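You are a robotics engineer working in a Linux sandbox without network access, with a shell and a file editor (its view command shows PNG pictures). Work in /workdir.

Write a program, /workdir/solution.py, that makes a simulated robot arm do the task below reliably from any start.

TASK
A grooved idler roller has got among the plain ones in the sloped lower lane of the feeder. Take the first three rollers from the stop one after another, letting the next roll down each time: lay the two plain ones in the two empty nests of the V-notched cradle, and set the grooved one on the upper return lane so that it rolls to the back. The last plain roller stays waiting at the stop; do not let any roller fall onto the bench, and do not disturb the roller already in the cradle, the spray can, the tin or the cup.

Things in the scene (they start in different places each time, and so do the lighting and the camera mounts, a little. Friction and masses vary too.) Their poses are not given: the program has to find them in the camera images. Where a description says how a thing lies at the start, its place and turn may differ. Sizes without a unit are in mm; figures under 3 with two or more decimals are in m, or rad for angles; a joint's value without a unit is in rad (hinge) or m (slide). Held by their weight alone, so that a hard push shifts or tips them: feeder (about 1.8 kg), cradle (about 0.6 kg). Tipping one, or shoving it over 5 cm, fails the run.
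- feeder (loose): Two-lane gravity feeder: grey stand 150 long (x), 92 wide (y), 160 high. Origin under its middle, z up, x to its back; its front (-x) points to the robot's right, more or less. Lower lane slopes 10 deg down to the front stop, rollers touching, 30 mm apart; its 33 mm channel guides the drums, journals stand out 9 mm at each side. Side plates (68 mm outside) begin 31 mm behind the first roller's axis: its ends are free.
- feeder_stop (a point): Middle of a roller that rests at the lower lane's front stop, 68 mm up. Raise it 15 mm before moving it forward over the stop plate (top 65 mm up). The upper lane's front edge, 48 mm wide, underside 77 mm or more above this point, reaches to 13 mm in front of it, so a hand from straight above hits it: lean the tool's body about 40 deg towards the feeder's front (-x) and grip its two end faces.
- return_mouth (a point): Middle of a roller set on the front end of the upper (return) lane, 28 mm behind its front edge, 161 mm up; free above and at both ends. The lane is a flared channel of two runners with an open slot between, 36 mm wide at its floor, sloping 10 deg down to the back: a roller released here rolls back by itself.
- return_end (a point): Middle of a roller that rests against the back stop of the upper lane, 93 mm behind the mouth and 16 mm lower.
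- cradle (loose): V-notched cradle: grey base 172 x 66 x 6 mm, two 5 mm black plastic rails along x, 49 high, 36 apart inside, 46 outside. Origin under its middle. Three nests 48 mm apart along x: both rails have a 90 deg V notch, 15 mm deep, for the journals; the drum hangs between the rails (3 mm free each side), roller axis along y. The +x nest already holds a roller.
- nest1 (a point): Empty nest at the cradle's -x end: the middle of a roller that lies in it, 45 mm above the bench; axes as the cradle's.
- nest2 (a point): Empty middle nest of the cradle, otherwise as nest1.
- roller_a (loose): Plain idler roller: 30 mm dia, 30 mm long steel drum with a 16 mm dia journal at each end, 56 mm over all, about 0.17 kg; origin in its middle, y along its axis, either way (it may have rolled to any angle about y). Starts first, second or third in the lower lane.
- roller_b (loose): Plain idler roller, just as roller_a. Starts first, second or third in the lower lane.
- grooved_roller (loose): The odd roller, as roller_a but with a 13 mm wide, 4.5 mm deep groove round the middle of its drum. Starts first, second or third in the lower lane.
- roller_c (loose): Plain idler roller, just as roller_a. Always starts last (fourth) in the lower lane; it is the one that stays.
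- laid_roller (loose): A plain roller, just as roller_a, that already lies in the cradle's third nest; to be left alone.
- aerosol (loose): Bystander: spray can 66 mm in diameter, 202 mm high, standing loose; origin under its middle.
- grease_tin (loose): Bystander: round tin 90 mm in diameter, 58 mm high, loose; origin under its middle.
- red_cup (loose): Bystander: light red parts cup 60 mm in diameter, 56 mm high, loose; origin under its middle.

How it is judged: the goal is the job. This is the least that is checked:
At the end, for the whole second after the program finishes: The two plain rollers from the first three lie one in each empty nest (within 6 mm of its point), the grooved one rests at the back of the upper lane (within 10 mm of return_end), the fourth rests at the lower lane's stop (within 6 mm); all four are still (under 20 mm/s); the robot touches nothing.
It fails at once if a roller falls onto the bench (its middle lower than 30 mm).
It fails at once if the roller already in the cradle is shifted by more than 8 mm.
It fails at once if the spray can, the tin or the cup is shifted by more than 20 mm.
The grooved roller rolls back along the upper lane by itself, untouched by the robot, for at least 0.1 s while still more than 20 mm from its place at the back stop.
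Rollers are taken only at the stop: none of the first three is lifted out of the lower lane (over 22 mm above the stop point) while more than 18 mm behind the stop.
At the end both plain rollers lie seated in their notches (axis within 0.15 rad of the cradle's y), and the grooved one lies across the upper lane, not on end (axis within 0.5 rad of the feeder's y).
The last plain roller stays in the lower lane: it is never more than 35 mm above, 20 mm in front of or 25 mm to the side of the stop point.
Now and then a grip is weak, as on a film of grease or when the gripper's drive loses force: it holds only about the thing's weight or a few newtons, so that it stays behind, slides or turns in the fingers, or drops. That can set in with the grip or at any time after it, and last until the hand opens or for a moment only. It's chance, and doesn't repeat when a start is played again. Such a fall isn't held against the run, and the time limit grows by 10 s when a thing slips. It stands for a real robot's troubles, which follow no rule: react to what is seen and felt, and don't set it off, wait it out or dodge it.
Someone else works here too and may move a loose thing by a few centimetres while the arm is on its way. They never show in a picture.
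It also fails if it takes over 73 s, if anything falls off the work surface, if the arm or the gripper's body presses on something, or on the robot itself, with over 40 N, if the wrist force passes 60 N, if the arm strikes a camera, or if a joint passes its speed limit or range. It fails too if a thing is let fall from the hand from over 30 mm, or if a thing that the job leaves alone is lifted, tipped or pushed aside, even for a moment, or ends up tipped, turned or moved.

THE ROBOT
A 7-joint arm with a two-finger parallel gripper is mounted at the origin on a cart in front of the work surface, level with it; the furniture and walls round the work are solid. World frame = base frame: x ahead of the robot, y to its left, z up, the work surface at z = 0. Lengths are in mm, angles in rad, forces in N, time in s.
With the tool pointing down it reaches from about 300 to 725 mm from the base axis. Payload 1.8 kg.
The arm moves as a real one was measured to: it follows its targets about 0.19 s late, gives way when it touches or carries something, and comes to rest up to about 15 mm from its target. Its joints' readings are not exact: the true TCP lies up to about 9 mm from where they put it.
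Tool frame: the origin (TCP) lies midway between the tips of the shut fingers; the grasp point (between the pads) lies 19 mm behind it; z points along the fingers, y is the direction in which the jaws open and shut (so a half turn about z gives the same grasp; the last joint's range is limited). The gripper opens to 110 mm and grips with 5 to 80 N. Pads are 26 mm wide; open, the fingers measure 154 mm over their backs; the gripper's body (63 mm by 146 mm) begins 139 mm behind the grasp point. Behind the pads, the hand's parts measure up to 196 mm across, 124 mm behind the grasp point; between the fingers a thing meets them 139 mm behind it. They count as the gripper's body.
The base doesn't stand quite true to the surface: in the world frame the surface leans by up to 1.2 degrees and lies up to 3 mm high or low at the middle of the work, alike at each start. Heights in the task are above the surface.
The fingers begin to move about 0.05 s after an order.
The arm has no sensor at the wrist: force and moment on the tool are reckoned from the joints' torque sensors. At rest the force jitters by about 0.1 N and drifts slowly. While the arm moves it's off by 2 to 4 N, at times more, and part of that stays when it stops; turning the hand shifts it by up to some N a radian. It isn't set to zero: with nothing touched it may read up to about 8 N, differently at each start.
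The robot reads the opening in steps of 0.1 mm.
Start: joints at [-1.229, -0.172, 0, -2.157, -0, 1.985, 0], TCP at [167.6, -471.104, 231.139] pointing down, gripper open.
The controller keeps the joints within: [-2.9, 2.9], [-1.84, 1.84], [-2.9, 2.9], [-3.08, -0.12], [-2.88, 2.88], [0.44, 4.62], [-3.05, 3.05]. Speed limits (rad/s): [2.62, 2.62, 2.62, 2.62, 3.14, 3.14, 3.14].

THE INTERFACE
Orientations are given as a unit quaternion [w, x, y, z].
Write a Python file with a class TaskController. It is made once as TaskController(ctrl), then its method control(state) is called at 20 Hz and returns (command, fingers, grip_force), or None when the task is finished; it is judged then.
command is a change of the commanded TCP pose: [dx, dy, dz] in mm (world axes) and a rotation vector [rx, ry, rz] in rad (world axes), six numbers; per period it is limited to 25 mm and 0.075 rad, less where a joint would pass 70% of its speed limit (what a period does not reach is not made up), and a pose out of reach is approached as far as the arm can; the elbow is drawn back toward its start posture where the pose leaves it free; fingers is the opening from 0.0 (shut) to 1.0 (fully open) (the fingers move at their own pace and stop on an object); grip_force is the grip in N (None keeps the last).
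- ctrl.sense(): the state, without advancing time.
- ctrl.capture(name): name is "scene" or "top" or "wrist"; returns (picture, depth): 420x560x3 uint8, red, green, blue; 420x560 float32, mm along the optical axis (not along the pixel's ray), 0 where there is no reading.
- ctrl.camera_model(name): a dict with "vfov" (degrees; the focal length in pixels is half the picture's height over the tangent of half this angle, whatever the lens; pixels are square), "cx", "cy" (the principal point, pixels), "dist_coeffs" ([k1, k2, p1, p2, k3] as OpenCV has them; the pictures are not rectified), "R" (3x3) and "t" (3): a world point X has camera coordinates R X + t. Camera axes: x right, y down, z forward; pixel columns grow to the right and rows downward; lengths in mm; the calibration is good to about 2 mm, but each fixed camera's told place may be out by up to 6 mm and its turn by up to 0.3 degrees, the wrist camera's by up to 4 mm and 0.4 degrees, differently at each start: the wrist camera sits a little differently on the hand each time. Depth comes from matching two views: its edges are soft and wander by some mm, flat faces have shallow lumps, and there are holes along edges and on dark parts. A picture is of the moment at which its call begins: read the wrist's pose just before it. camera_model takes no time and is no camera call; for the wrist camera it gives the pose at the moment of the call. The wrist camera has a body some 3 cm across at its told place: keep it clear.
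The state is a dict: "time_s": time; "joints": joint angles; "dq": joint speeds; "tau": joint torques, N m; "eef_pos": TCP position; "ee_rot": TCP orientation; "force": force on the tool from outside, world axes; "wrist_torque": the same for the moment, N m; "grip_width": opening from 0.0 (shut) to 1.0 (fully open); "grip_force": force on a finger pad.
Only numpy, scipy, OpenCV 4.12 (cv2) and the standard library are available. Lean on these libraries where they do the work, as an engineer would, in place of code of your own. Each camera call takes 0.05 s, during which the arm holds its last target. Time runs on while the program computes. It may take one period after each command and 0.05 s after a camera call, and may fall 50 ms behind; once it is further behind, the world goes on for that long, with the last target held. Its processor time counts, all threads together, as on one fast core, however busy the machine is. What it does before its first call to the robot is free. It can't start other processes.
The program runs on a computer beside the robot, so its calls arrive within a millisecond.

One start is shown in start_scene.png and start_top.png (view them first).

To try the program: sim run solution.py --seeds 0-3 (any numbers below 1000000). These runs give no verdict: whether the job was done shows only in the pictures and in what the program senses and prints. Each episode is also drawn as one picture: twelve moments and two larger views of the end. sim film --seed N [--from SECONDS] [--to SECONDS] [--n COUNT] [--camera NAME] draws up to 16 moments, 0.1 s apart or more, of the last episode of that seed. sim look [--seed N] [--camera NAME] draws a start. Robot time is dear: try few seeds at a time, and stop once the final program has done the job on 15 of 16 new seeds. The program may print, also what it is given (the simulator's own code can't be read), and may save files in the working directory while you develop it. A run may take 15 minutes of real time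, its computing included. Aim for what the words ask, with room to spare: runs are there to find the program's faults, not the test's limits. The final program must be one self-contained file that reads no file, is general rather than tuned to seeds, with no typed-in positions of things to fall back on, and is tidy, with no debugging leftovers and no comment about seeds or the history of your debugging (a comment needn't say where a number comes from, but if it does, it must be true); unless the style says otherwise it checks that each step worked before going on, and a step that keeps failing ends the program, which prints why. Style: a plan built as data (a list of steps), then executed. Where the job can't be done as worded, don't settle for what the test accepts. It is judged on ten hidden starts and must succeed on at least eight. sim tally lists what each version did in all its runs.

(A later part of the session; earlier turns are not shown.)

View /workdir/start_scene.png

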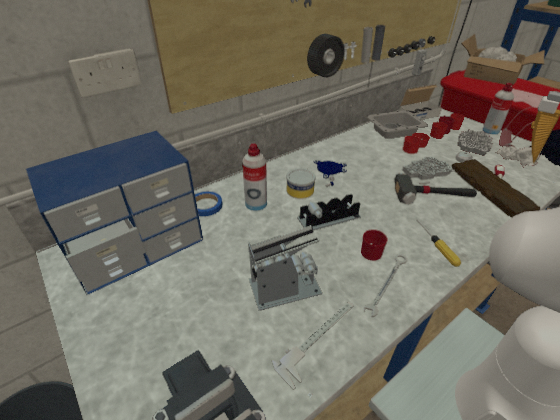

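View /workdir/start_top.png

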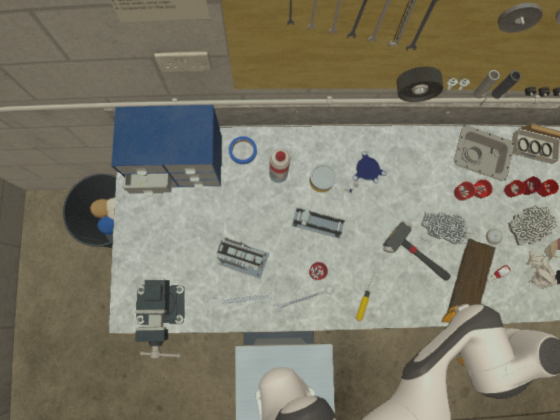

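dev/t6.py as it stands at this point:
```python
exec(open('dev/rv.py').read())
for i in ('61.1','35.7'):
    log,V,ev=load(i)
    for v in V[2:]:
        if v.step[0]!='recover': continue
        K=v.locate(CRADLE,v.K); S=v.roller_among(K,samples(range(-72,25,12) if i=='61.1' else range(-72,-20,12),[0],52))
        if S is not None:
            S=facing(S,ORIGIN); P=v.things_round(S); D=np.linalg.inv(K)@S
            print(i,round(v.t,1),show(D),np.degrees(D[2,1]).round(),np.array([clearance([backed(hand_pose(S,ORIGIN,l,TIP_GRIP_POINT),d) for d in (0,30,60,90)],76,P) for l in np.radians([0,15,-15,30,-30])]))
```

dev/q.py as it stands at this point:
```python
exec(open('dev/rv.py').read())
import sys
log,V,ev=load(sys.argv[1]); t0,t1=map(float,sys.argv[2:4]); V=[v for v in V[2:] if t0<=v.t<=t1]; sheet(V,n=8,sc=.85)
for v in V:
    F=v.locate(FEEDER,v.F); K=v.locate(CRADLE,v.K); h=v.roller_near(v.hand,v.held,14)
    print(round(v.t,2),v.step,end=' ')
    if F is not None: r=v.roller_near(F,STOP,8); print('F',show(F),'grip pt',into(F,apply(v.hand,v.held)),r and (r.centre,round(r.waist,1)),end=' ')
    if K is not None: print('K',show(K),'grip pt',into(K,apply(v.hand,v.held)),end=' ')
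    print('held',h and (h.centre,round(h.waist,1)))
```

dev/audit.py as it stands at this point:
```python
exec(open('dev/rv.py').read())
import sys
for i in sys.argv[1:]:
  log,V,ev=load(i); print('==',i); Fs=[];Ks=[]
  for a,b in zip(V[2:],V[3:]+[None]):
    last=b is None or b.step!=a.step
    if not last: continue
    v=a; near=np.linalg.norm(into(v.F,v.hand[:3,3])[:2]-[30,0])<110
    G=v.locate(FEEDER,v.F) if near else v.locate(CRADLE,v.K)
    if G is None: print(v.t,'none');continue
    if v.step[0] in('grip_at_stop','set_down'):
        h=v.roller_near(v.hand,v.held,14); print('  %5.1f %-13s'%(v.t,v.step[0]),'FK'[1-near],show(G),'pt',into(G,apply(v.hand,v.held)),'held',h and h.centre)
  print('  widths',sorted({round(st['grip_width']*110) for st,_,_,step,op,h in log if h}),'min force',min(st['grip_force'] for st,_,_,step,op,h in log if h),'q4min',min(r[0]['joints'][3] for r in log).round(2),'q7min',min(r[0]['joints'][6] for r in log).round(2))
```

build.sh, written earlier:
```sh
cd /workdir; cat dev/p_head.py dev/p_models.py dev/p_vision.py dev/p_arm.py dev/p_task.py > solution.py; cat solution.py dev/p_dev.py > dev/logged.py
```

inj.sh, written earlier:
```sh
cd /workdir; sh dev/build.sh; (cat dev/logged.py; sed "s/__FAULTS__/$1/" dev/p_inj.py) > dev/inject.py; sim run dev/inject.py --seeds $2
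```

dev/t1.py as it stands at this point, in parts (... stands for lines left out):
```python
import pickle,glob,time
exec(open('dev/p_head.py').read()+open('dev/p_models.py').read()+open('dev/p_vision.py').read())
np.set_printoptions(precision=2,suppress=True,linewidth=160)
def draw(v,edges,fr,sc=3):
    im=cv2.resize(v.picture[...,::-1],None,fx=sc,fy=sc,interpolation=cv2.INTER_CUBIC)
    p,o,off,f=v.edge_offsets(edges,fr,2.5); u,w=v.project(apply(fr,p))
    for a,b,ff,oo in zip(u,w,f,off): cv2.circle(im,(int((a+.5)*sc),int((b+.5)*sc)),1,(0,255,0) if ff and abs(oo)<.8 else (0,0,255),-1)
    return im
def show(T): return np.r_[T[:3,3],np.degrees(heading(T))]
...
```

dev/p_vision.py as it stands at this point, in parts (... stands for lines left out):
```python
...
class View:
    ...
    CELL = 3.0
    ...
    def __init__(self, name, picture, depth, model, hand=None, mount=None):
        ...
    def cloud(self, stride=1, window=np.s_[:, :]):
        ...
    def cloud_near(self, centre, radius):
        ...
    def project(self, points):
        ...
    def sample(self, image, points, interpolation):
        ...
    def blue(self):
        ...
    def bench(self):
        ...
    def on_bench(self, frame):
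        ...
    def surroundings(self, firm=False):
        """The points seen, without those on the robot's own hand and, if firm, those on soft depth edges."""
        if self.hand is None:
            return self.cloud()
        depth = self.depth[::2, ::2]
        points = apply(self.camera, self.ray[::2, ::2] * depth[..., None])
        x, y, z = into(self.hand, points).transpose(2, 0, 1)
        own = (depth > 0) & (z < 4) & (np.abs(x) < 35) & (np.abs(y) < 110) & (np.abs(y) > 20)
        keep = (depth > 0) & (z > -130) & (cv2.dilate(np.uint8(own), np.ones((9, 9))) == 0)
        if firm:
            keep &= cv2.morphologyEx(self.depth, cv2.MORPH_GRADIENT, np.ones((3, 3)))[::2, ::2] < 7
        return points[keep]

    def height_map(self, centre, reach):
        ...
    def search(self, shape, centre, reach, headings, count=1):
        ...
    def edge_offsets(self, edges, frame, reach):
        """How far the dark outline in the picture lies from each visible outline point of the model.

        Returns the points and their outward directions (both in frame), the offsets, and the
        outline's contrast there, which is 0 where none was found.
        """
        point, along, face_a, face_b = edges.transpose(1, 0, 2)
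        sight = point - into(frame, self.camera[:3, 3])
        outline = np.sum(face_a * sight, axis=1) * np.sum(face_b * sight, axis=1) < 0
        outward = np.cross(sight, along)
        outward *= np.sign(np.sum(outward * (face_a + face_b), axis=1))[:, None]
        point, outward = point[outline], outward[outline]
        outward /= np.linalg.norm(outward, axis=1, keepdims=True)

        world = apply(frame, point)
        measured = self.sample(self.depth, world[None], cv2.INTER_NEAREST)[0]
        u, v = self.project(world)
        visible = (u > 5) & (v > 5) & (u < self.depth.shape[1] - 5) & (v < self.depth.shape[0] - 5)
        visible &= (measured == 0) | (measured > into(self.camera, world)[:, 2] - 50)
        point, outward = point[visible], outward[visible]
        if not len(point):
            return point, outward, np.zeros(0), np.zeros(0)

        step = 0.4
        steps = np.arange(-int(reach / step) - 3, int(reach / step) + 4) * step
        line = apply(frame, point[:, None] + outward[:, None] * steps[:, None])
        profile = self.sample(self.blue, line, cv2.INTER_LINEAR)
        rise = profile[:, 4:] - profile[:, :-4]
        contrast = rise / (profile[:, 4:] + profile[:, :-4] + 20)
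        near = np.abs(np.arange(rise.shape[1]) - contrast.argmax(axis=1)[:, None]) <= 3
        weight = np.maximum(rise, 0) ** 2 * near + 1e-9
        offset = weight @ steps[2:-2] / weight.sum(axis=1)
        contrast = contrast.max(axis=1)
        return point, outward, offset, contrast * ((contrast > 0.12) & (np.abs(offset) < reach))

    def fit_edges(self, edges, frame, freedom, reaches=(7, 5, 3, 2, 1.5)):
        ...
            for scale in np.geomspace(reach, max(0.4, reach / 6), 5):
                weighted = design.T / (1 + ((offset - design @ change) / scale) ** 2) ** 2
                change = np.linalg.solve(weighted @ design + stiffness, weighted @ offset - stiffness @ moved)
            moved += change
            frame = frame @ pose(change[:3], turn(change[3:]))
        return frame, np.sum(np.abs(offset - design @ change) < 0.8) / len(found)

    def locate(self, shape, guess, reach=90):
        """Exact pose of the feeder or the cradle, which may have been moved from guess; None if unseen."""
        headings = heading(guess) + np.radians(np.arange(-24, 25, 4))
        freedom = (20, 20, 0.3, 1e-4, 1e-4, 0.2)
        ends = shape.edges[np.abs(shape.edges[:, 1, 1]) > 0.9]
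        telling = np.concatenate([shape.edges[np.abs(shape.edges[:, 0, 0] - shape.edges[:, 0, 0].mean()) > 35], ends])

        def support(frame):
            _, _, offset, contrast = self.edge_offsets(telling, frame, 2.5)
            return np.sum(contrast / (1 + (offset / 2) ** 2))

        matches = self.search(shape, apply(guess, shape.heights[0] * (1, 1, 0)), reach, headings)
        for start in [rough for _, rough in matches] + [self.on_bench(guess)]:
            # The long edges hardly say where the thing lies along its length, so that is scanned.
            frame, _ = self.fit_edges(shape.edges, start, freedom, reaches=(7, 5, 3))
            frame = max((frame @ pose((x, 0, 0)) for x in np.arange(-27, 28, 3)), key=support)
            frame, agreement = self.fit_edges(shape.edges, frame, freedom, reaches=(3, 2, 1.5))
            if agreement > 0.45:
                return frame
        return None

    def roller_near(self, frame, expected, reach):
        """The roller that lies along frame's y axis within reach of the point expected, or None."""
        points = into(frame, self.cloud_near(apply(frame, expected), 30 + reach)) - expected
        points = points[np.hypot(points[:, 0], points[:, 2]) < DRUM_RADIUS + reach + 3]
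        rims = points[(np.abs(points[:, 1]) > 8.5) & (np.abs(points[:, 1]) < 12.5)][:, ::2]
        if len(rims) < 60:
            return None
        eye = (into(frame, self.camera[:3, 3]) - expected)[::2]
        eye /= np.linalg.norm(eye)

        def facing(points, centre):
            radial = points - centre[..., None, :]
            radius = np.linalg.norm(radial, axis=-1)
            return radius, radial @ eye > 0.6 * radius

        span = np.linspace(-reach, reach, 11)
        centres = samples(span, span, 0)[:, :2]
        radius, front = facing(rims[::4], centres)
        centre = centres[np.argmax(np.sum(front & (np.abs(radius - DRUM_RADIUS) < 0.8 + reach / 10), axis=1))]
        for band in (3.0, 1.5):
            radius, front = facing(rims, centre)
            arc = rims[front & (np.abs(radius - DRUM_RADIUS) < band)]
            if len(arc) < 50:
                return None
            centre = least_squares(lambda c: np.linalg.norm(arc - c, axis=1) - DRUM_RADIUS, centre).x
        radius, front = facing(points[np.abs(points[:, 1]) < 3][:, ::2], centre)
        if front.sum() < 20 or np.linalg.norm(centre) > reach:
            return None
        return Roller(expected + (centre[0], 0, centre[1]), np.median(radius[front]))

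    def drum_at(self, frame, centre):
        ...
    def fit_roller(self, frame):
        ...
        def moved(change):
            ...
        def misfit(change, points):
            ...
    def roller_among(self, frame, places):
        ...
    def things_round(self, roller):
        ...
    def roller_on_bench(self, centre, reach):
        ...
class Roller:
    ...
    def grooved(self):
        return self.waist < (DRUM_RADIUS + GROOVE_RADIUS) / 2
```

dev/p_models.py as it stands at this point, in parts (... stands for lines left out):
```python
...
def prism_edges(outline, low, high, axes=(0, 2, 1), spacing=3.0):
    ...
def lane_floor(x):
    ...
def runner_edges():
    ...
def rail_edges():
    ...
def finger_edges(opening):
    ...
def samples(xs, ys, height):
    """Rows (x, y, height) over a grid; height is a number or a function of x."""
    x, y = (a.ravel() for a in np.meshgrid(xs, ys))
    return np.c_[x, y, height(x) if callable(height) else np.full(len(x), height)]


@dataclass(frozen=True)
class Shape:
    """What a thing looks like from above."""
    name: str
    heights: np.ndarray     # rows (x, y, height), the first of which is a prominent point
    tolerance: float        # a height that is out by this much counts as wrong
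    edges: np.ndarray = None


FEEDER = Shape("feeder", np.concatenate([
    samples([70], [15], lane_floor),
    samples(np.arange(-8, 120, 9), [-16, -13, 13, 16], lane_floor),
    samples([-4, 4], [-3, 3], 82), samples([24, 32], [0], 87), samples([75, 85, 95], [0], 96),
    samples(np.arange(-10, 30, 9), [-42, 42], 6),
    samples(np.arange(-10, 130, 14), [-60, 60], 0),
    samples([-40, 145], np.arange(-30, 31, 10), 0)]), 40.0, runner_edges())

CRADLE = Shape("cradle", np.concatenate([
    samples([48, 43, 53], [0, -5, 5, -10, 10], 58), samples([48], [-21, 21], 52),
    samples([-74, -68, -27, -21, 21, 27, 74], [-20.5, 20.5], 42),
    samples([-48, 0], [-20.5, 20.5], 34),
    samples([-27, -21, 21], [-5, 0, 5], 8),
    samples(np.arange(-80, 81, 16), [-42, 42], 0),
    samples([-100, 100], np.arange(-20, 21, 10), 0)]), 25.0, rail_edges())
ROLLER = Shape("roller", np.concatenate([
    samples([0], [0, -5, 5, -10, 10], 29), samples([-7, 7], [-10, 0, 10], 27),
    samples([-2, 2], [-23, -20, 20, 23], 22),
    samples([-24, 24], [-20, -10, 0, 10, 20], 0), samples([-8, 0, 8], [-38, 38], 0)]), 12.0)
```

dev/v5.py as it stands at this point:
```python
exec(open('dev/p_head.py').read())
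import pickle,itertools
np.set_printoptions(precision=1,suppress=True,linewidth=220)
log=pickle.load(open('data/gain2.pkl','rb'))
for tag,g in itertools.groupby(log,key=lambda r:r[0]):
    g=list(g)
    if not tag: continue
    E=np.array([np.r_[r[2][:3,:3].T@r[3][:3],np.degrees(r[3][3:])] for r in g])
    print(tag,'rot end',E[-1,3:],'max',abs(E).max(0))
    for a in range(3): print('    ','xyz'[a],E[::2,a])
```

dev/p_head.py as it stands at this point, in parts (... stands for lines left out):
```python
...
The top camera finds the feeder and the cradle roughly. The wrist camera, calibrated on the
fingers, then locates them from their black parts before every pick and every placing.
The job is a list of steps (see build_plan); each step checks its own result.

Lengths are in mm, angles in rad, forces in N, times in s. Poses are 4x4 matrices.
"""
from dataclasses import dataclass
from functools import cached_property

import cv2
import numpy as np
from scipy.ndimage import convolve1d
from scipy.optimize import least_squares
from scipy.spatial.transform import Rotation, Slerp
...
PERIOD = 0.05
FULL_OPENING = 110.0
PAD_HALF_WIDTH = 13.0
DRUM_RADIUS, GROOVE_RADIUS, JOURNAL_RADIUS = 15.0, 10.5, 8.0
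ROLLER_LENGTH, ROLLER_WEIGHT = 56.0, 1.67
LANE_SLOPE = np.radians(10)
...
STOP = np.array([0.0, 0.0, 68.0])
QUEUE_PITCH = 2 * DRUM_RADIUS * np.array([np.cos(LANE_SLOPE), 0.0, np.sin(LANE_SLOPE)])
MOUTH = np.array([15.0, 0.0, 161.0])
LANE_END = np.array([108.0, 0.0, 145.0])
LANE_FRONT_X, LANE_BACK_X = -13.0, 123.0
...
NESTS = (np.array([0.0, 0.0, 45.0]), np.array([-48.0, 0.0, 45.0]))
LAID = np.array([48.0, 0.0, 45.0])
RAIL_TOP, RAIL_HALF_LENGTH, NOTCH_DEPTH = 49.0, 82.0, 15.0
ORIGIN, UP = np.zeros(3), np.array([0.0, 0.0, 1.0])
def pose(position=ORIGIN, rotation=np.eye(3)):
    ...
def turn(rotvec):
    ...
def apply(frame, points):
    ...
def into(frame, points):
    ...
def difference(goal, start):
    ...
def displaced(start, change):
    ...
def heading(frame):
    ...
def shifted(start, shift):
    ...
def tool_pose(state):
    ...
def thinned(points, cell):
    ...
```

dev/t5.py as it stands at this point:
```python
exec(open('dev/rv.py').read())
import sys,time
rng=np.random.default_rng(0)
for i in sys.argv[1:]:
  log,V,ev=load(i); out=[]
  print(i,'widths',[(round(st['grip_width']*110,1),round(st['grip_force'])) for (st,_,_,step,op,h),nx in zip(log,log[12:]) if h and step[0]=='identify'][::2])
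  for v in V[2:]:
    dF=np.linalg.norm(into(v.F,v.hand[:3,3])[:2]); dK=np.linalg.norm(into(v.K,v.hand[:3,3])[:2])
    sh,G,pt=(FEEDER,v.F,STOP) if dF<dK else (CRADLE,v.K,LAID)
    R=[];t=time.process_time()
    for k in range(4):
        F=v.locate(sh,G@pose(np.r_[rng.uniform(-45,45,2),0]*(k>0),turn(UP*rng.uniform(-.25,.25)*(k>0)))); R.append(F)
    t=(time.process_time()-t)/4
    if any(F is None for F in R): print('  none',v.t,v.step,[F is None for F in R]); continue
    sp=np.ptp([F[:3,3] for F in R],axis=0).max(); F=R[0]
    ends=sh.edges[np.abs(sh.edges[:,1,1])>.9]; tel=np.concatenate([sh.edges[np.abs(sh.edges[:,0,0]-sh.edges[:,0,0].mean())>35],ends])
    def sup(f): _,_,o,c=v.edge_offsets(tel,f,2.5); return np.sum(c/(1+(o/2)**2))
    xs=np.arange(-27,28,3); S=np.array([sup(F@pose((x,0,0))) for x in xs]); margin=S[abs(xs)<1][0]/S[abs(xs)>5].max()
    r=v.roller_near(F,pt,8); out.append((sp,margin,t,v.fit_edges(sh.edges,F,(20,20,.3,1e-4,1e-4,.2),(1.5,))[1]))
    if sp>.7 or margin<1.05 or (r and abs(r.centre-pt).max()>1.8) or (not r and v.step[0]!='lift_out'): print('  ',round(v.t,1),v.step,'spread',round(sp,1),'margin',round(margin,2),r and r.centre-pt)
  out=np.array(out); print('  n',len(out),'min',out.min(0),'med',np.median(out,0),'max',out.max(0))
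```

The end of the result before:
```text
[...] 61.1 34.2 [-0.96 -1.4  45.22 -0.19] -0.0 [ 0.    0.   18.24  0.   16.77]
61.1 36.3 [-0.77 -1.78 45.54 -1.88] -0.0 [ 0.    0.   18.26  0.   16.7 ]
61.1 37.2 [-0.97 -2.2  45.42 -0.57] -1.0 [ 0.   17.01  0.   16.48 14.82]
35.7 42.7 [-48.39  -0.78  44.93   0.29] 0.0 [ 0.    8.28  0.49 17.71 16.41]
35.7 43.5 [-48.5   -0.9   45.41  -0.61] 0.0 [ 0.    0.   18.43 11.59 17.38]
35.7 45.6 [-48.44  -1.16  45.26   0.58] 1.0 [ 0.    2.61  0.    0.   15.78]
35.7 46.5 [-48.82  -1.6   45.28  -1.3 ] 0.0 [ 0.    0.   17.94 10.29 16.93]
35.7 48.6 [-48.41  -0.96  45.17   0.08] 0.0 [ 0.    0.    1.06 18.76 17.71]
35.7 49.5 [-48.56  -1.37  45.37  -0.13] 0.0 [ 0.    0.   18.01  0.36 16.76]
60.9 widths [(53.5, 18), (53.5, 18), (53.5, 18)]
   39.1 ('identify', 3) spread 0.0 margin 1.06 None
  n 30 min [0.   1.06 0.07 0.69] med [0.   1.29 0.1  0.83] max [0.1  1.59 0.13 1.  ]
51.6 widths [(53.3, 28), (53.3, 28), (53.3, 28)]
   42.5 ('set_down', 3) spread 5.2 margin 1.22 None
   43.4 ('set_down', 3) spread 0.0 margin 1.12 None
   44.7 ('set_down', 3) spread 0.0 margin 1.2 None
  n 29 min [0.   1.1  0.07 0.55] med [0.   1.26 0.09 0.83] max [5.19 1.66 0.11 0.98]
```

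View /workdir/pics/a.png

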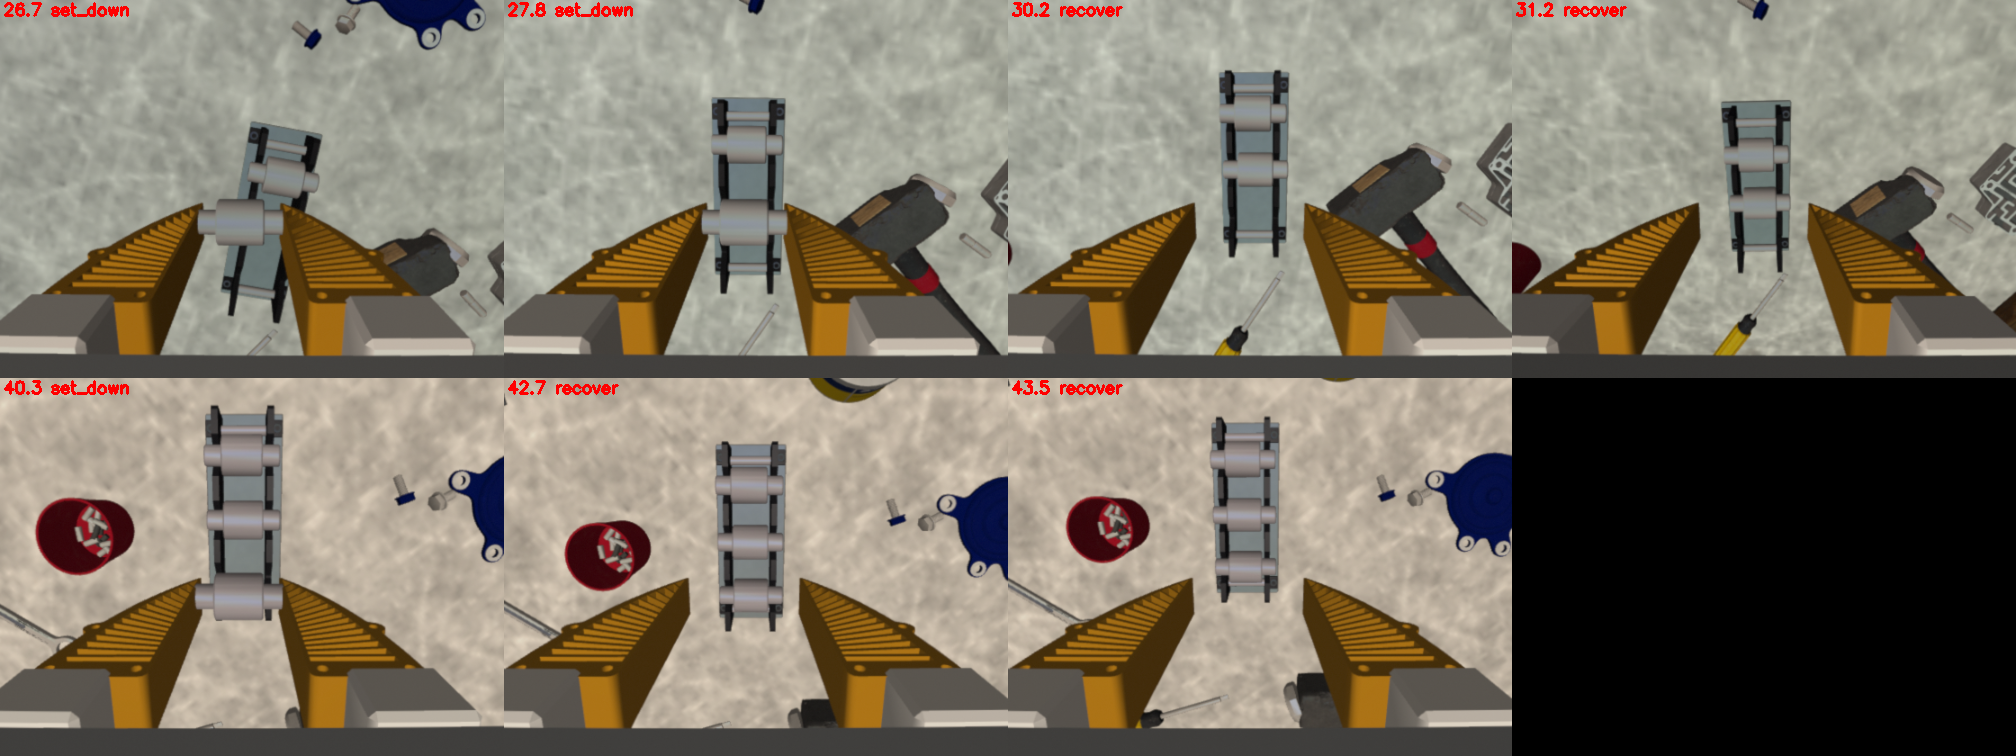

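```bash
cd /workdir; python3 - <<'E'
s=open('dev/p_vision.py').read()
s=s.replace('''        own = (depth > 0) & (z < 4) & (np.abs(x) < 35) & (np.abs(y) < 110) & (np.abs(y) > 20)
        keep = (depth > 0) & (z > -130) & (cv2''','''        fingers = (z < 4) & (np.abs(x) < 35) & (np.abs(y) < 110) & (np.abs(y) > 20)
        own = (depth > 0) & (fingers | (z < -130))
        keep = (depth > 0) & (cv2''')
s=s.replace("return self.waist < (DRUM_RADIUS + GROOVE_RADIUS) / 2","return bool(self.waist < (DRUM_RADIUS + GROOVE_RADIUS) / 2)")
open('dev/p_vision.py','w').write(s)
E
sh dev/build.sh; cat >> dev/t6.py <<'E'
            Q=into(S,P); print('     high pts',len(Q[(abs(Q[:,0])<60)&(abs(Q[:,1])<100)&(Q[:,2]>25)]),Q[(abs(Q[:,0])<60)&(abs(Q[:,1])<100)&(Q[:,2]>25)][:3].round().tolist())
E
OMP_NUM_THREADS=1 python3 dev/t6.py
```

```text
61.1 30.2 [-0.44 -1.77 45.46 -1.55] -0.0 [18.77 18.08 18.6  16.91 16.99]
     high pts 0 []
61.1 31.2 [-1.03 -1.98 45.34  0.01] -1.0 [19.51 19.05 18.78 18.03 17.57]
     high pts 0 []
61.1 33.3 [-0.65 -2.23 45.38 -0.55] 0.0 [17.83 17.12 17.2  16.07 16.33]
     high pts 0 []
61.1 34.2 [-0.96 -1.4  45.22 -0.19] -0.0 [19.02 18.29 18.24 17.16 16.77]
     high pts 0 []
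61.1 36.3 [-0.77 -1.78 45.54 -1.88] -0.0 [19.2  19.17 18.26 18.17 16.7 ]
     high pts 0 []
61.1 37.2 [-0.97 -2.2  45.42 -0.57] -1.0 [17.43 17.46 16.42 16.48 14.82]
     high pts 0 []
35.7 42.7 [-48.39  -0.78  44.93   0.29] 0.0 [18.11 18.25 17.36 17.71 16.41]
     high pts 0 []
35.7 43.5 [-48.5   -0.9   45.41  -0.61] 0.0 [19.23 19.26 18.43 18.27 17.38]
     high pts 0 []
35.7 45.6 [-48.44  -1.16  45.26   0.58] 1.0 [17.68 17.89 16.83 17.24 15.78]
     high pts 0 []
35.7 46.5 [-48.82  -1.6   45.28  -1.3 ] 0.0 [18.49 18.33 17.94 17.53 16.93]
     high pts 0 []
35.7 48.6 [-48.41  -0.96  45.17   0.08] 0.0 [19.36 19.39 18.68 18.76 17.71]
     high pts 0 []
35.7 49.5 [-48.56  -1.37  45.37  -0.13] 0.0 [18.43 17.82 18.01 16.87 16.76]
     high pts 0 []
```

```bash
cd /workdir; sh dev/inj.sh "{'61.1':('set_down',2,1.3)}" 2; sim run dev/logged.py --seeds 100-105
```

```text
seed 2: ran (59.68 s, 0.17 s of it while the program computed)
  peaks (forces smoothed over 0.04 s; joint_speed as a share of its limit): {'wrist_N': 4.77, 'joint_speed': 0.47}
  printed:
    inject at 24.7 [527.  31.  94.]
    25.1 s, set_down 2: the roller has left the fingers
    Done: two plain rollers are in the cradle and the grooved one is on the return lane.
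    id 61.1 access 38.0 0 grooved [1] looks 38 | calib@0.0 surve@0.1 inspe@0.3 grip_@2.2 lift_@8.7 ident@11.1 set_d@11.2 check@16.2 grip_@16.4 lift_@20.9 ident@23.3 set_d@23.4 recov@25.1 ident@33.4 set_d@33.5 check@40.4 grip_@40.6 lift_@46.0 ident@48.3 set_d@48.4 check@55.6 check@55.8
seed 2 drawn, picture: /workdir/pics/film_38_2.png
1 run
seed 100: ran (47.82 s, 0.17 s of it while the program computed)
  peaks (forces smoothed over 0.04 s; joint_speed as a share of its limit): {'wrist_N': 4.37, 'joint_speed': 0.35}
  printed:
    Done: two plain rollers are in the cradle and the grooved one is on the return lane.
    id 70.4 access 38.0 0 grooved [3] looks 31 | calib@0.0 surve@0.1 inspe@0.3 grip_@3.3 lift_@8.4 ident@10.8 set_d@10.9 check@17.3 grip_@17.5 lift_@22.6 ident@25.0 set_d@25.1 check@31.8 grip_@32.0 lift_@37.2 ident@39.6 set_d@39.7 check@44.7 check@44.9
seed 101: ran (45.46 s, 0.26 s of it while the program computed)
  peaks (forces smoothed over 0.04 s; joint_speed as a share of its limit): {'wrist_N': 3.64, 'joint_speed': 0.39}
  printed:
    Done: two plain rollers are in the cradle and the grooved one is on the return lane.
    id 64.3 access 38.0 0 grooved [3] looks 31 | calib@0.0 surve@0.1 inspe@0.3 grip_@2.6 lift_@7.5 ident@9.6 set_d@9.7 check@15.9 grip_@16.1 lift_@21.1 ident@23.1 set_d@23.2 check@29.5 grip_@29.7 lift_@34.6 ident@36.7 set_d@36.8 check@41.9 check@42.0
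seed 102: ran (47.91 s, 0.16 s of it while the program computed)
  peaks (forces smoothed over 0.04 s; joint_speed as a share of its limit): {'wrist_N': 3.86, 'joint_speed': 0.38}
  printed:
    Done: two plain rollers are in the cradle and the grooved one is on the return lane.
    id 84.1 access 38.0 0 grooved [1] looks 32 | calib@0.0 surve@0.1 inspe@0.3 grip_@3.6 lift_@9.3 ident@11.7 set_d@11.8 check@16.8 grip_@17.0 lift_@21.6 ident@24.0 set_d@24.1 check@30.2 grip_@30.4 lift_@35.2 ident@37.5 set_d@37.6 check@44.3 check@44.5
seed 103: ran (47.86 s, 0.16 s of it while the program computed)
  peaks (forces smoothed over 0.04 s; joint_speed as a share of its limit): {'wrist_N': 5.25, 'joint_speed': 0.32}
  printed:
    Done: two plain rollers are in the cradle and the grooved one is on the return lane.
    id 40.5 access 38.0 0 grooved [1] looks 31 | calib@0.0 surve@0.1 inspe@0.3 grip_@3.0 lift_@8.0 ident@10.4 set_d@10.5 check@15.4 grip_@15.7 lift_@20.2 ident@22.6 set_d@22.8 check@29.4 grip_@29.6 lift_@34.7 ident@37.1 set_d@37.2 check@44.0 check@44.2
seed 104: ran (48.78 s, 0.33 s of it while the program computed)
  peaks (forces smoothed over 0.04 s; joint_speed as a share of its limit): {'wrist_N': 3.88, 'joint_speed': 0.48}
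  printed:
    46.6 s, check_last_roller : there is not just one roller, at the stop, in the lower lane
    Done: two plain rollers are in the cradle and the grooved one is on the return lane.
    id 6.2 access 38.0 0 grooved [2] looks 35 | calib@0.0 surve@0.1 inspe@0.3 grip_@3.3 lift_@7.7 ident@10.1 set_d@10.2 check@15.9 grip_@16.1 lift_@20.7 ident@23.1 set_d@23.2 check@28.2 grip_@28.4 lift_@36.4 ident@38.8 set_d@38.9 check@44.7 check@44.9 check@46.7
seed 105: ran (47.49 s, 0.14 s of it while the program computed)
  peaks (forces smoothed over 0.04 s; joint_speed as a share of its limit): {'wrist_N': 3.43, 'joint_speed': 0.27}
  printed:
    Done: two plain rollers are in the cradle and the grooved one is on the return lane.
    id 91.0 access 38.0 0 grooved [2] looks 31 | calib@0.0 surve@0.1 inspe@0.3 grip_@2.7 lift_@7.9 ident@10.0 set_d@10.1 check@16.8 grip_@17.0 lift_@22.2 ident@24.5 set_d@24.6 check@29.5 grip_@29.7 lift_@34.3 ident@36.5 set_d@36.6 check@43.5 check@43.7
seed 100 drawn, picture: /workdir/pics/film_44_100.png
seed 101 drawn, picture: /workdir/pics/film_44_101.png
seed 102 drawn, picture: /workdir/pics/film_44_102.png
seed 103 drawn, picture: /workdir/pics/film_44_103.png
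seed 104 drawn, picture: /workdir/pics/film_44_104.png
seed 105 drawn, picture: /workdir/pics/film_44_105.png
6 run
```

```bash
cd /workdir; python3 dev/q.py 6.2 26 49; python3 dev/audit.py 70.4 64.3 84.1 40.5 6.2 91.0
```

View /workdir/pics/a.png

View /workdir/pics/film_44_104.png

```text
27.07 ('set_down', 2) F [503.09  82.98   1.4   53.42] grip pt [ 14.43  -0.43 161.05] (array([ 0.39,  0.  , 67.74]), np.float64(14.9)) held (array([  3.68,   0.  , -18.47]), np.float64(10.5))
28.37 ('check_placed', 2) F [503.06  81.36   1.03  53.27] grip pt [ -0.32   0.43 203.05] (array([ 0.5 ,  0.  , 67.55]), np.float64(14.9)) held None
29.98 ('grip_at_stop', 3) F [490.4   69.97  -0.15  53.48] grip pt [-32.94   2.14 132.04] None held None
31.07 ('grip_at_stop', 3) F [499.63  84.62  -0.28  53.6 ] grip pt [-35.8    1.37  92.73] (array([ 0.52,  0.  , 67.19]), np.float64(15.0)) held None
32.42 ('grip_at_stop', 3) F [490.03  70.23  -0.51  53.44] grip pt [-29.58   3.02 134.13] None held None
33.27 ('grip_at_stop', 3) F [499.24  82.96  -1.01  53.57] grip pt [-64.24  -0.59 130.48] (array([ 0.34,  0.  , 66.99]), np.float64(15.3)) K [ 571.03 -129.85   -0.21   87.45] grip pt [155.75 116.51 130.66] held None
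34.58 ('grip_at_stop', 3) F [499.69  84.81  -0.2   53.64] grip pt [-20.87  -0.25  90.2 ] (array([ 0.4 ,  0.  , 67.22]), np.float64(15.1)) held None
35.83 ('grip_at_stop', 3) F [499.67  85.4    0.06  53.7 ] grip pt [ 0.57 -0.38 66.67] (array([ 0.52,  0.  , 67.11]), np.float64(15.0)) held (array([  3.93,   0.  , -18.87]), np.float64(15.0))
37.67 ('lift_out', 3) F [500.12  85.08  -0.08  53.71] grip pt [ 0.43 -2.71 88.  ] None held (array([  4.69,   0.  , -18.16]), np.float64(15.0))
38.88 ('identify', 3) F [498.84  83.68  -0.92  53.59] grip pt [-50.91  -0.56 112.44] (array([ 0.66,  0.  , 66.99]), np.float64(15.3)) K [ 571.33 -129.05   -0.46   87.72] grip pt [167.21 109.   112.68] held (array([  4.88,   0.  , -18.05]), np.float64(14.9))
41.12 ('set_down', 3) K [ 573.17 -133.47   -0.19   87.2 ] grip pt [-46.09  -0.66 103.04] held (array([  4.91,   0.  , -17.98]), np.float64(14.9))
42.23 ('set_down', 3) K [ 573.23 -132.37   -0.29   87.29] grip pt [-47.18  -0.84  65.93] held (array([  4.88,   0.  , -17.97]), np.float64(15.0))
43.52 ('set_down', 3) K [ 573.27 -131.56   -0.28   87.35] grip pt [-47.1   -0.41  46.8 ] held (array([  4.94,   0.  , -17.96]), np.float64(15.0))
44.92 ('check_placed', 3) K [ 573.28 -133.63   -0.22   87.21] grip pt [-44.61  -0.61 107.62] held None
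46.58 ('check_last_roller', 0) F [488.45  69.48  -0.98  53.12] grip pt [-36.8    1.24 133.3 ] None held None
47.38 ('check_last_roller', 0) F [498.56  82.83  -1.35  53.53] grip pt [-65.49  -0.82 130.68] (array([ 0.88,  0.  , 67.29]), np.float64(15.2)) K [ 570.46 -129.91   -0.58   87.39] grip pt [154.4  117.31 130.86] held None
== 70.4
    7.8 grip_at_stop  F [536.28 177.8    1.43  64.74] pt [-0.46 -0.54 65.83] held [  3.61   0.   -18.32]
   16.1 set_down      K [ 478.54 -198.58    0.75   92.63] pt [-0.58  0.36 45.53] held [  4.19   0.   -17.75]
   22.0 grip_at_stop  F [536.23 177.8    1.44  64.73] pt [ 1.31 -0.55 67.03] held [  3.73   0.   -18.19]
   30.6 set_down      K [ 477.81 -199.31    0.12   92.63] pt [-48.14  -0.34  45.9 ] held [  2.18   0.   -16.79]
   36.6 grip_at_stop  F [536.26 177.83   1.45  64.74] pt [ 0.15 -0.61 65.  ] held [  3.9    0.   -18.18]
   43.6 set_down      F [539.53 176.62   3.04  64.41] pt [ 13.64  -0.61 161.33] held [  3.92   0.   -17.64]
  widths [53, 54] min force 17.9975762595825 q4min -2.63 q7min -2.12
== 64.3
    6.9 grip_at_stop  F [576.44 144.75  -0.92 102.8 ] pt [-0.7   0.81 67.3 ] held [  3.05   0.   -17.04]
   14.8 set_down      K [ 498.72 -107.18    0.89   39.69] pt [-0.32 -0.1  45.58] held [  5.35   0.   -16.09]
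   20.4 grip_at_stop  F [576.26 144.59  -0.93 102.8 ] pt [ 2.89  0.71 67.86] held [  3.22   0.   -16.87]
   28.3 set_down      K [ 498.07 -107.11    0.49   39.74] pt [-48.28   0.07  45.58] held [  3.56   0.   -16.52]
   34.0 grip_at_stop  F [576.27 144.54  -0.9  102.79] pt [ 1.11  0.72 67.04] held [  3.52   0.   -16.8 ]
   40.8 set_down      F [578.59 142.96   0.69 102.57] pt [ 13.96  -0.07 161.95] held [  3.48   0.   -16.55]
  widths [54] min force 17.99864047605297 q4min -2.47 q7min -2.21
== 84.1
    8.7 grip_at_stop  F [483.78 199.52   0.13  61.35] pt [-0.48 -0.51 65.56] held [  3.77   0.   -18.85]
   15.7 set_down      F [487.19 197.43   0.96  61.08] pt [ 14.44  -0.78 161.48] held [  4.11   0.   -18.42]
   21.0 grip_at_stop  F [483.65 199.77  -0.03  61.33] pt [ 1.23 -0.94 66.8 ] held [  3.9    0.   -19.48]
   29.0 set_down      K [ 553.18 -112.32   -0.9   102.29] pt [-0.25  0.16 45.89] held [  3.77   0.   -19.09]
   34.6 grip_at_stop  F [483.76 199.54   0.11  61.33] pt [-0.12 -1.11 67.53] held [  4.26   0.   -18.61]
   43.1 set_down      K [ 552.56 -113.29   -1.63  102.27] pt [-48.18   0.57  45.95] held [  3.67   0.   -18.79]
  widths [54] min force 17.998211460399034 q4min -2.86 q7min -2.18
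== 40.5
    7.4 grip_at_stop  F [471.4  222.67   0.98  79.37] pt [-0.95 -0.01 66.21] held [  3.74   0.   -17.75]
   14.4 set_down      F [474.71 221.05   2.55  79.06] pt [ 14.2   -0.31 161.14] held [  5.29   0.   -16.56]
   19.6 grip_at_stop  F [471.25 222.97   1.03  79.38] pt [ 2.69 -0.21 67.02] held [  3.8    0.   -18.02]
   28.1 set_down      K [ 615.2  -154.71    0.34   70.32] pt [-1.24  0.14 45.66] held [  5.19   0.   -16.7 ]
   34.1 grip_at_stop  F [471.39 223.04   0.95  79.35] pt [ 2.02 -0.24 67.3 ] held [  3.96   0.   -17.58]
   42.8 set_down      K [ 614.62 -155.21   -0.49   70.33] pt [-49.21   0.26  46.  ] held [  4.71   0.   -16.87]
  widths [54] min force 17.996128628483348 q4min -2.66 q7min -2.2
== 6.2
    7.1 grip_at_stop  F [499.63  85.13   0.04  53.73] pt [-0.44 -0.36 65.47] held [  3.76   0.   -18.73]
   14.7 set_down      K [ 573.99 -130.77    0.41   87.33] pt [-0.14 -0.18 45.78] held [  4.66   0.   -17.89]
   20.1 grip_at_stop  F [499.65  85.18   0.04  53.74] pt [ 1.44 -0.78 67.03] held [  4.05   0.   -18.36]
   27.1 set_down      F [503.09  82.98   1.4   53.42] pt [ 14.43  -0.43 161.05] held [  3.68   0.   -18.47]
   35.8 grip_at_stop  F [499.67  85.4    0.06  53.7 ] pt [ 0.57 -0.38 66.67] held [  3.93   0.   -18.87]
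   43.5 set_down      K [ 573.27 -131.56   -0.28   87.35] pt [-47.1   -0.41  46.8 ] held [  4.94   0.   -17.96]
  widths [54] min force 17.996690859836235 q4min -2.84 q7min -2.2
== 91.0
    7.3 grip_at_stop  F [535.79 213.9   -0.11  90.79] pt [-0.98  1.57 67.47] held [  3.03   0.   -16.77]
   15.6 set_down      K [ 498.09 -206.08   -0.36   59.5 ] pt [-0.51 -0.05 45.84] held [  5.23   0.   -14.92]
   21.6 grip_at_stop  F [535.65 214.19  -0.17  90.78] pt [ 3.08  1.38 66.83] held [  3.32   0.   -16.81]
   28.4 set_down      F [538.6  212.42   0.87  90.56] pt [ 14.22  -0.26 161.41] held [  2.62   0.   -16.19]
   33.7 grip_at_stop  F [535.47 214.21  -0.2   90.79] pt [ 0.59  1.04 65.53] held [  3.53   0.   -17.65]
   42.3 set_down      K [ 497.1  -206.36   -0.9    59.51] pt [-48.17  -0.03  45.73] held [  5.26   0.   -16.19]
  widths [54] min force 17.99652824185614 q4min -2.31 q7min -2.18
```

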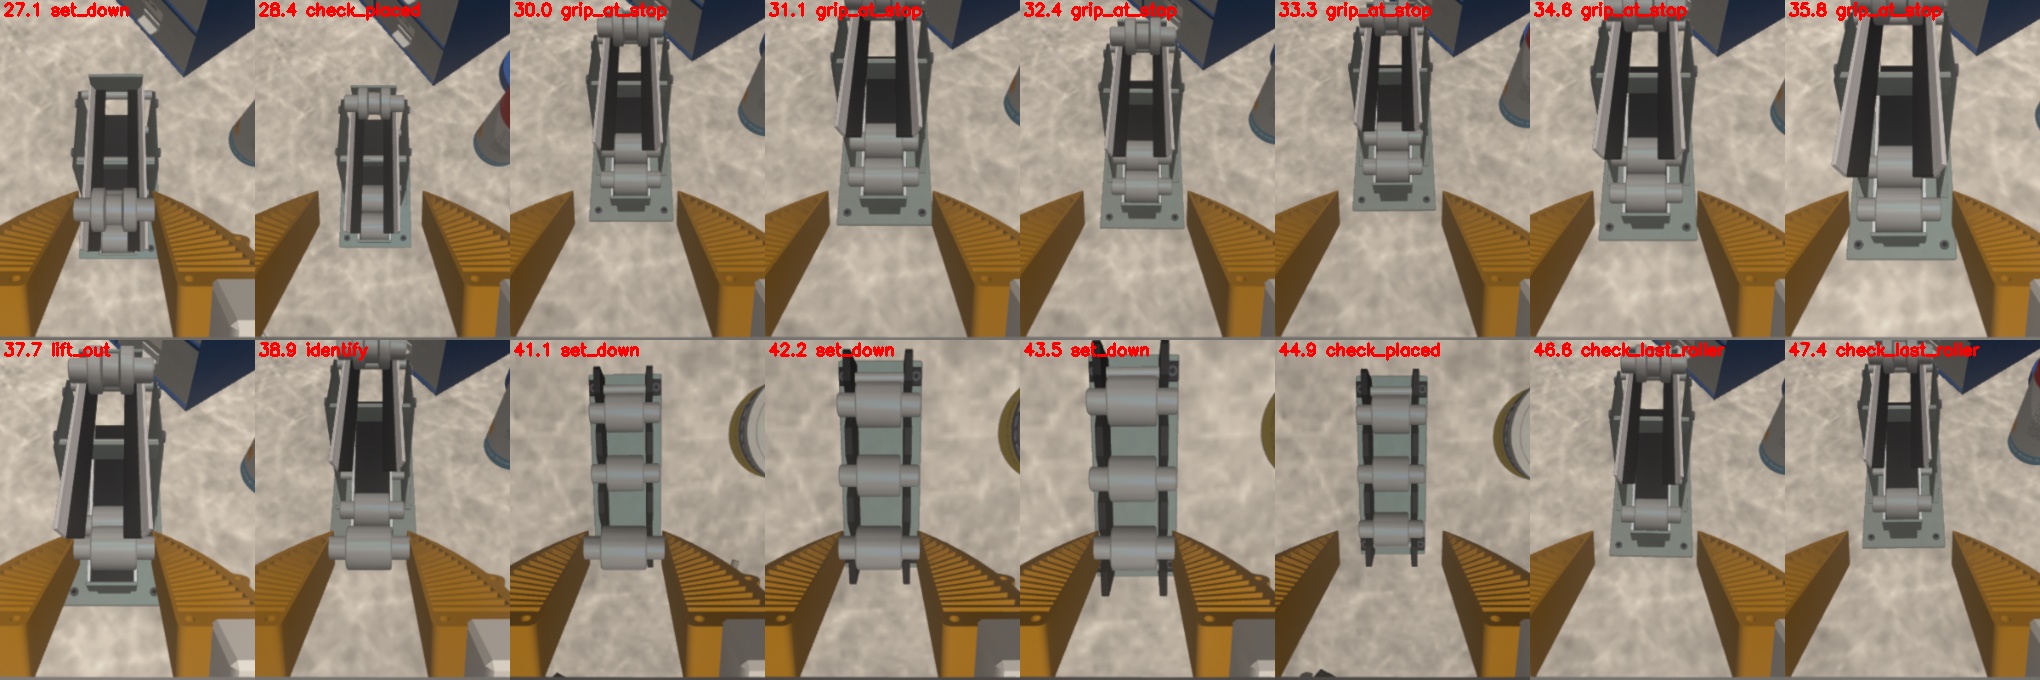

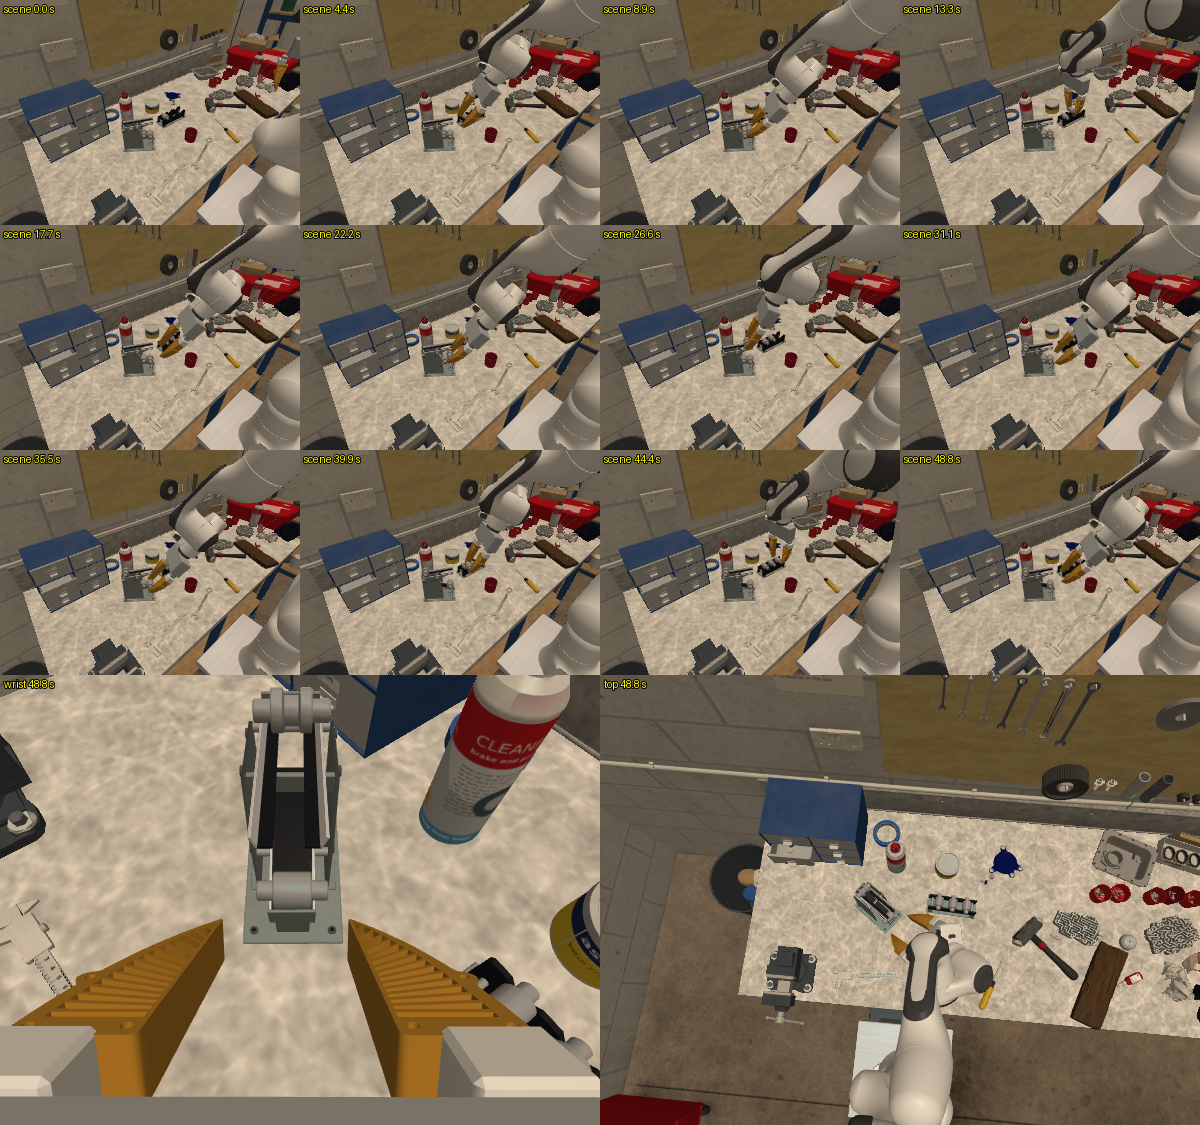

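```bash
cd /workdir; cat > dev/t7.py <<'E'
exec(open('dev/rv.py').read())
log,V,ev=load('6.2'); sh=FEEDER; fr=(20,20,.3,1e-4,1e-4,.2)
ends=sh.edges[np.abs(sh.edges[:,1,1])>.9]; tel=np.concatenate([sh.edges[np.abs(sh.edges[:,0,0]-sh.edges[:,0,0].mean())>35],ends])
for v in V:
    if round(v.t,1) not in (30.0,32.4,46.6): continue
    m=v.search(sh,apply(v.F,[70,15,0]),90,heading(v.F)+np.radians(np.arange(-24,25,4)))[0]
    F,a=v.fit_edges(sh.edges,m[1],fr,(7,5,3)); print(v.t,m[0],into(v.F,m[1][:3,3]),into(v.F,F[:3,3]),a)
    def sup(f,e): _,_,o,c=v.edge_offsets(e,f,2.5); return np.sum(c/(1+(o/2)**2))
    for e in (tel,ends): print(np.array([sup(v.on_bench(v.F)@pose((x,0,0)),e) for x in range(-27,28,3)]).round(1))
    print(np.array([sup(F@pose((x,0,0)),tel) for x in range(-27,28,3)]).round(1))
E
python3 dev/t7.py
```

```text
29.975 0.14678824 [ 4.81  3.6  -1.4 ] [ 0.16  3.21 -1.29] 0.7163461538461539
[3.1 1.1 1.5 2.2 3.1 2.1 1.8 3.7 1.5 4.7 2.1 0.8 0.7 1.3 1.4 1.  0.9 1.9 3.6]
[0.9 0.  0.1 0.3 0.2 0.1 0.2 1.2 0.1 1.5 0.7 0.  0.  0.2 0.3 0.  0.  0.1 0.3]
[21.  22.6 26.5 30.6 30.1 28.3 27.6 28.4 27.4 29.9 24.4 19.6 16.3 13.7 12.5 11.9 11.6 12.1 12.6]
32.425 0.16048117 [-4.2   0.63 -0.5 ] [-0.95 -0.99 -0.39] 0.7163461538461539
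[19.9 21.5 24.5 27.  25.6 23.9 24.  23.6 23.7 23.8 17.1 14.7 12.8 11.  10.3  9.9  9.9 10.3 10.4]
[0.3 0.  0.3 0.9 0.5 0.2 0.5 0.6 1.4 2.1 0.  0.  0.  0.  0.  0.  0.  0.  0. ]
[20.9 22.7 26.3 30.  29.4 27.8 27.  28.2 27.1 29.9 24.5 19.3 16.  13.5 12.3 11.9 11.7 12.1 12.4]
46.575 0.1467394 [-2.98 -4.21 -1.34] [-2.53 -1.02 -1.24] 0.6730769230769231
[18.8 20.7 23.3 23.1 21.6 20.8 19.3 17.8 19.1 17.3 14.2 12.7 11.2 10.3 10.   9.8 10.  10.1 10.5]
[0.  0.  0.7 0.8 0.5 0.4 0.2 0.1 1.5 0.8 0.  0.  0.  0.  0.  0.  0.  0.  0. ]
[20.2 21.4 24.  27.3 26.2 24.6 23.8 23.4 23.7 25.6 21.8 18.1 15.8 14.1 13.  12.4 12.  12.3 13.1]
```

```bash
cd /workdir; python3 - <<'E'
s=open('dev/p_models.py').read()
s=s.replace('''    edges: np.ndarray = None
''','''    edges: np.ndarray = None    # of its black parts, see prism_edges
    solid: np.ndarray = None    # points on its surface and
    free: np.ndarray = None     # points just off it, which tell where it lies along its length
''')
s=s.replace('''0)]), 40.0, runner_edges())''','''0)]), 40.0, runner_edges(),
    solid=samples(LANE_FRONT_X + np.arange(2, 15, 3), [-15, -12, 12, 15], lane_floor),
    free=samples(LANE_FRONT_X - np.arange(2, 15, 3), [-15, -12, 12, 15], lane_floor))''')
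s=s.replace('''0)]), 25.0, rail_edges())''','''0)]), 25.0, rail_edges(),
    solid=samples(LAID[0] + np.arange(-10, 11, 5), [-9, -3, 3, 9], 57),
    free=samples(LAID[0] + np.array([-26, -23, -20, 20, 23]), [-9, -3, 3, 9], 57))''')
open('dev/p_models.py','w').write(s)
s=open('dev/p_vision.py').read()
a=s.index("    def locate("); b=s.index("    def roller_near")
s=s[:a]+'''    def gap_behind(self, points):
        """How much further away than each world point the picture's surface is; NaN in holes."""
        measured = self.sample(self.depth, points[None], cv2.INTER_NEAREST)[0]
        return np.where(measured > 0, measured - into(self.camera, points)[:, 2], np.nan)

    def support(self, shape, frame):
        """A score for the shape lying at frame that falls off along its length."""
        lengthwise = shape.edges[:, 0, 0]
        _, _, offset, contrast = self.edge_offsets(shape.edges[np.abs(lengthwise - lengthwise.mean()) > 35], frame, 2.5)
        solid, free = (self.gap_behind(apply(frame, points)) for points in (shape.solid, shape.free))
        return np.sum(contrast / (1 + (offset / 2) ** 2)) - 0.7 * (np.sum(solid > 12) + np.sum(np.abs(free) < 12))

    def locate(self, shape, guess, reach=90):
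        """Exact pose of the feeder or the cradle, which may have been moved from guess; None if unseen."""
        headings = heading(guess) + np.radians(np.arange(-24, 25, 4))
        freedom = (20, 20, 0.3, 1e-4, 1e-4, 0.2)
        matches = self.search(shape, apply(guess, shape.heights[0] * (1, 1, 0)), reach, headings)
        for start in [rough for _, rough in matches] + [self.on_bench(guess)]:
            # The long edges hardly say where the thing lies along its length, so that is scanned.
            frame, _ = self.fit_edges(shape.edges, start, freedom, reaches=(7, 5, 3))
            frame = max((frame @ pose((x, 0, 0)) for x in np.arange(-27, 28, 3)), key=partial(self.support, shape))
            frame, agreement = self.fit_edges(shape.edges, frame, freedom, reaches=(3, 2, 1.5))
            if agreement > 0.4:
                return frame
        return None

'''+s[b:]
s=s.replace('''        measured = self.sample(self.depth, world[None], cv2.INTER_NEAREST)[0]
        u, v = self.project(world)''','''        u, v = self.project(world)''').replace("visible &= (measured == 0) | (measured > into(self.camera, world)[:, 2] - 50)","visible &= ~(self.gap_behind(world) < -50)")
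open('dev/p_vision.py','w').write(s)
s=open('dev/p_head.py').read().replace("import cached_property","import cached_property, partial"); open('dev/p_head.py','w').write(s)
s=open('dev/t5.py').read()
s=s.replace("def sup(f): _,_,o,c=v.edge_offsets(tel,f,2.5); return np.sum(c/(1+(o/2)**2))","def sup(f): return v.support(sh,f)").replace("margin=S[abs(xs)<1][0]/S[abs(xs)>5].max()","margin=S[abs(xs)<1][0]-S[abs(xs)>8].max()").replace("margin<1.05","margin<3").replace("(not r and v.step[0]!='lift_out')","(not r and v.step[0]=='grip_at_stop')").replace("if v.step","if v.step").replace("  for v in V[2:]:\n","  for v in V[2:]:\n    if v.step[0]=='recover': continue\n").replace("  print(i,'widths'","  print(i) #")
open('dev/t5.py','w').write(s)
E
sh dev/build.sh; echo 70.4 64.3 84.1 40.5 6.2 91.0 60.9 51.6 35.7 61.1 | OMP_NUM_THREADS=1 xargs -n3 -P4 python3 dev/t5.py
```

```text
61.1
   12.9 ('set_down', 1) spread 1.0 margin 11.35 [-0.6  0.  -0. ]
   15.1 ('set_down', 1) spread 0.7 margin 14.09 [ 1.34  0.   -0.37]
  none 33.4833 ('identify', 2) [True, True, True, True]
  n 31 min [0.   8.77 0.09 0.68] med [ 0.   16.54  0.1   0.86] max [ 1.01 42.05  0.12  1.  ]
60.9
  n 29 min [0.   7.66 0.09 0.69] med [ 0.   16.71  0.1   0.84] max [ 0.1  39.81  0.12  1.  ]
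51.6
   43.4 ('set_down', 3) spread 0.0 margin 2.61 None
  n 29 min [0.   2.61 0.08 0.55] med [ 0.   10.55  0.1   0.83] max [ 0.24 28.53  0.12  0.98]
35.7
  n 27 min [ 0.   10.26  0.09  0.74] med [ 0.   17.09  0.1   0.88] max [ 0.11 41.52  0.13  1.  ]
70.4
   41.4 ('set_down', 3) spread 1.2 margin 7.72 [ 0.01  0.   -0.49]
  n 29 min [0.   4.72 0.09 0.56] med [ 0.  14.5  0.1  0.8] max [ 1.2  31.32  0.13  0.93]
64.3
  n 29 min [0.   7.84 0.08 0.69] med [ 0.   18.45  0.1   0.93] max [ 0.09 40.92  0.12  1.  ]
84.1
  n 30 min [0.   9.53 0.09 0.68] med [ 0.   16.65  0.1   0.85] max [ 0.19 39.08  0.13  1.  ]
40.5
  n 29 min [0.   4.53 0.09 0.62] med [ 0.   11.48  0.1   0.76] max [ 0.2  32.04  0.13  0.96]
6.2
  n 33 min [0.   6.66 0.08 0.62] med [ 0.   15.52  0.1   0.79] max [ 0.24 33.62  0.14  1.  ]
91.0
  n 29 min [0.   8.83 0.09 0.68] med [ 0.   17.17  0.1   0.87] max [ 0.25 43.24  0.12  1.  ]
```

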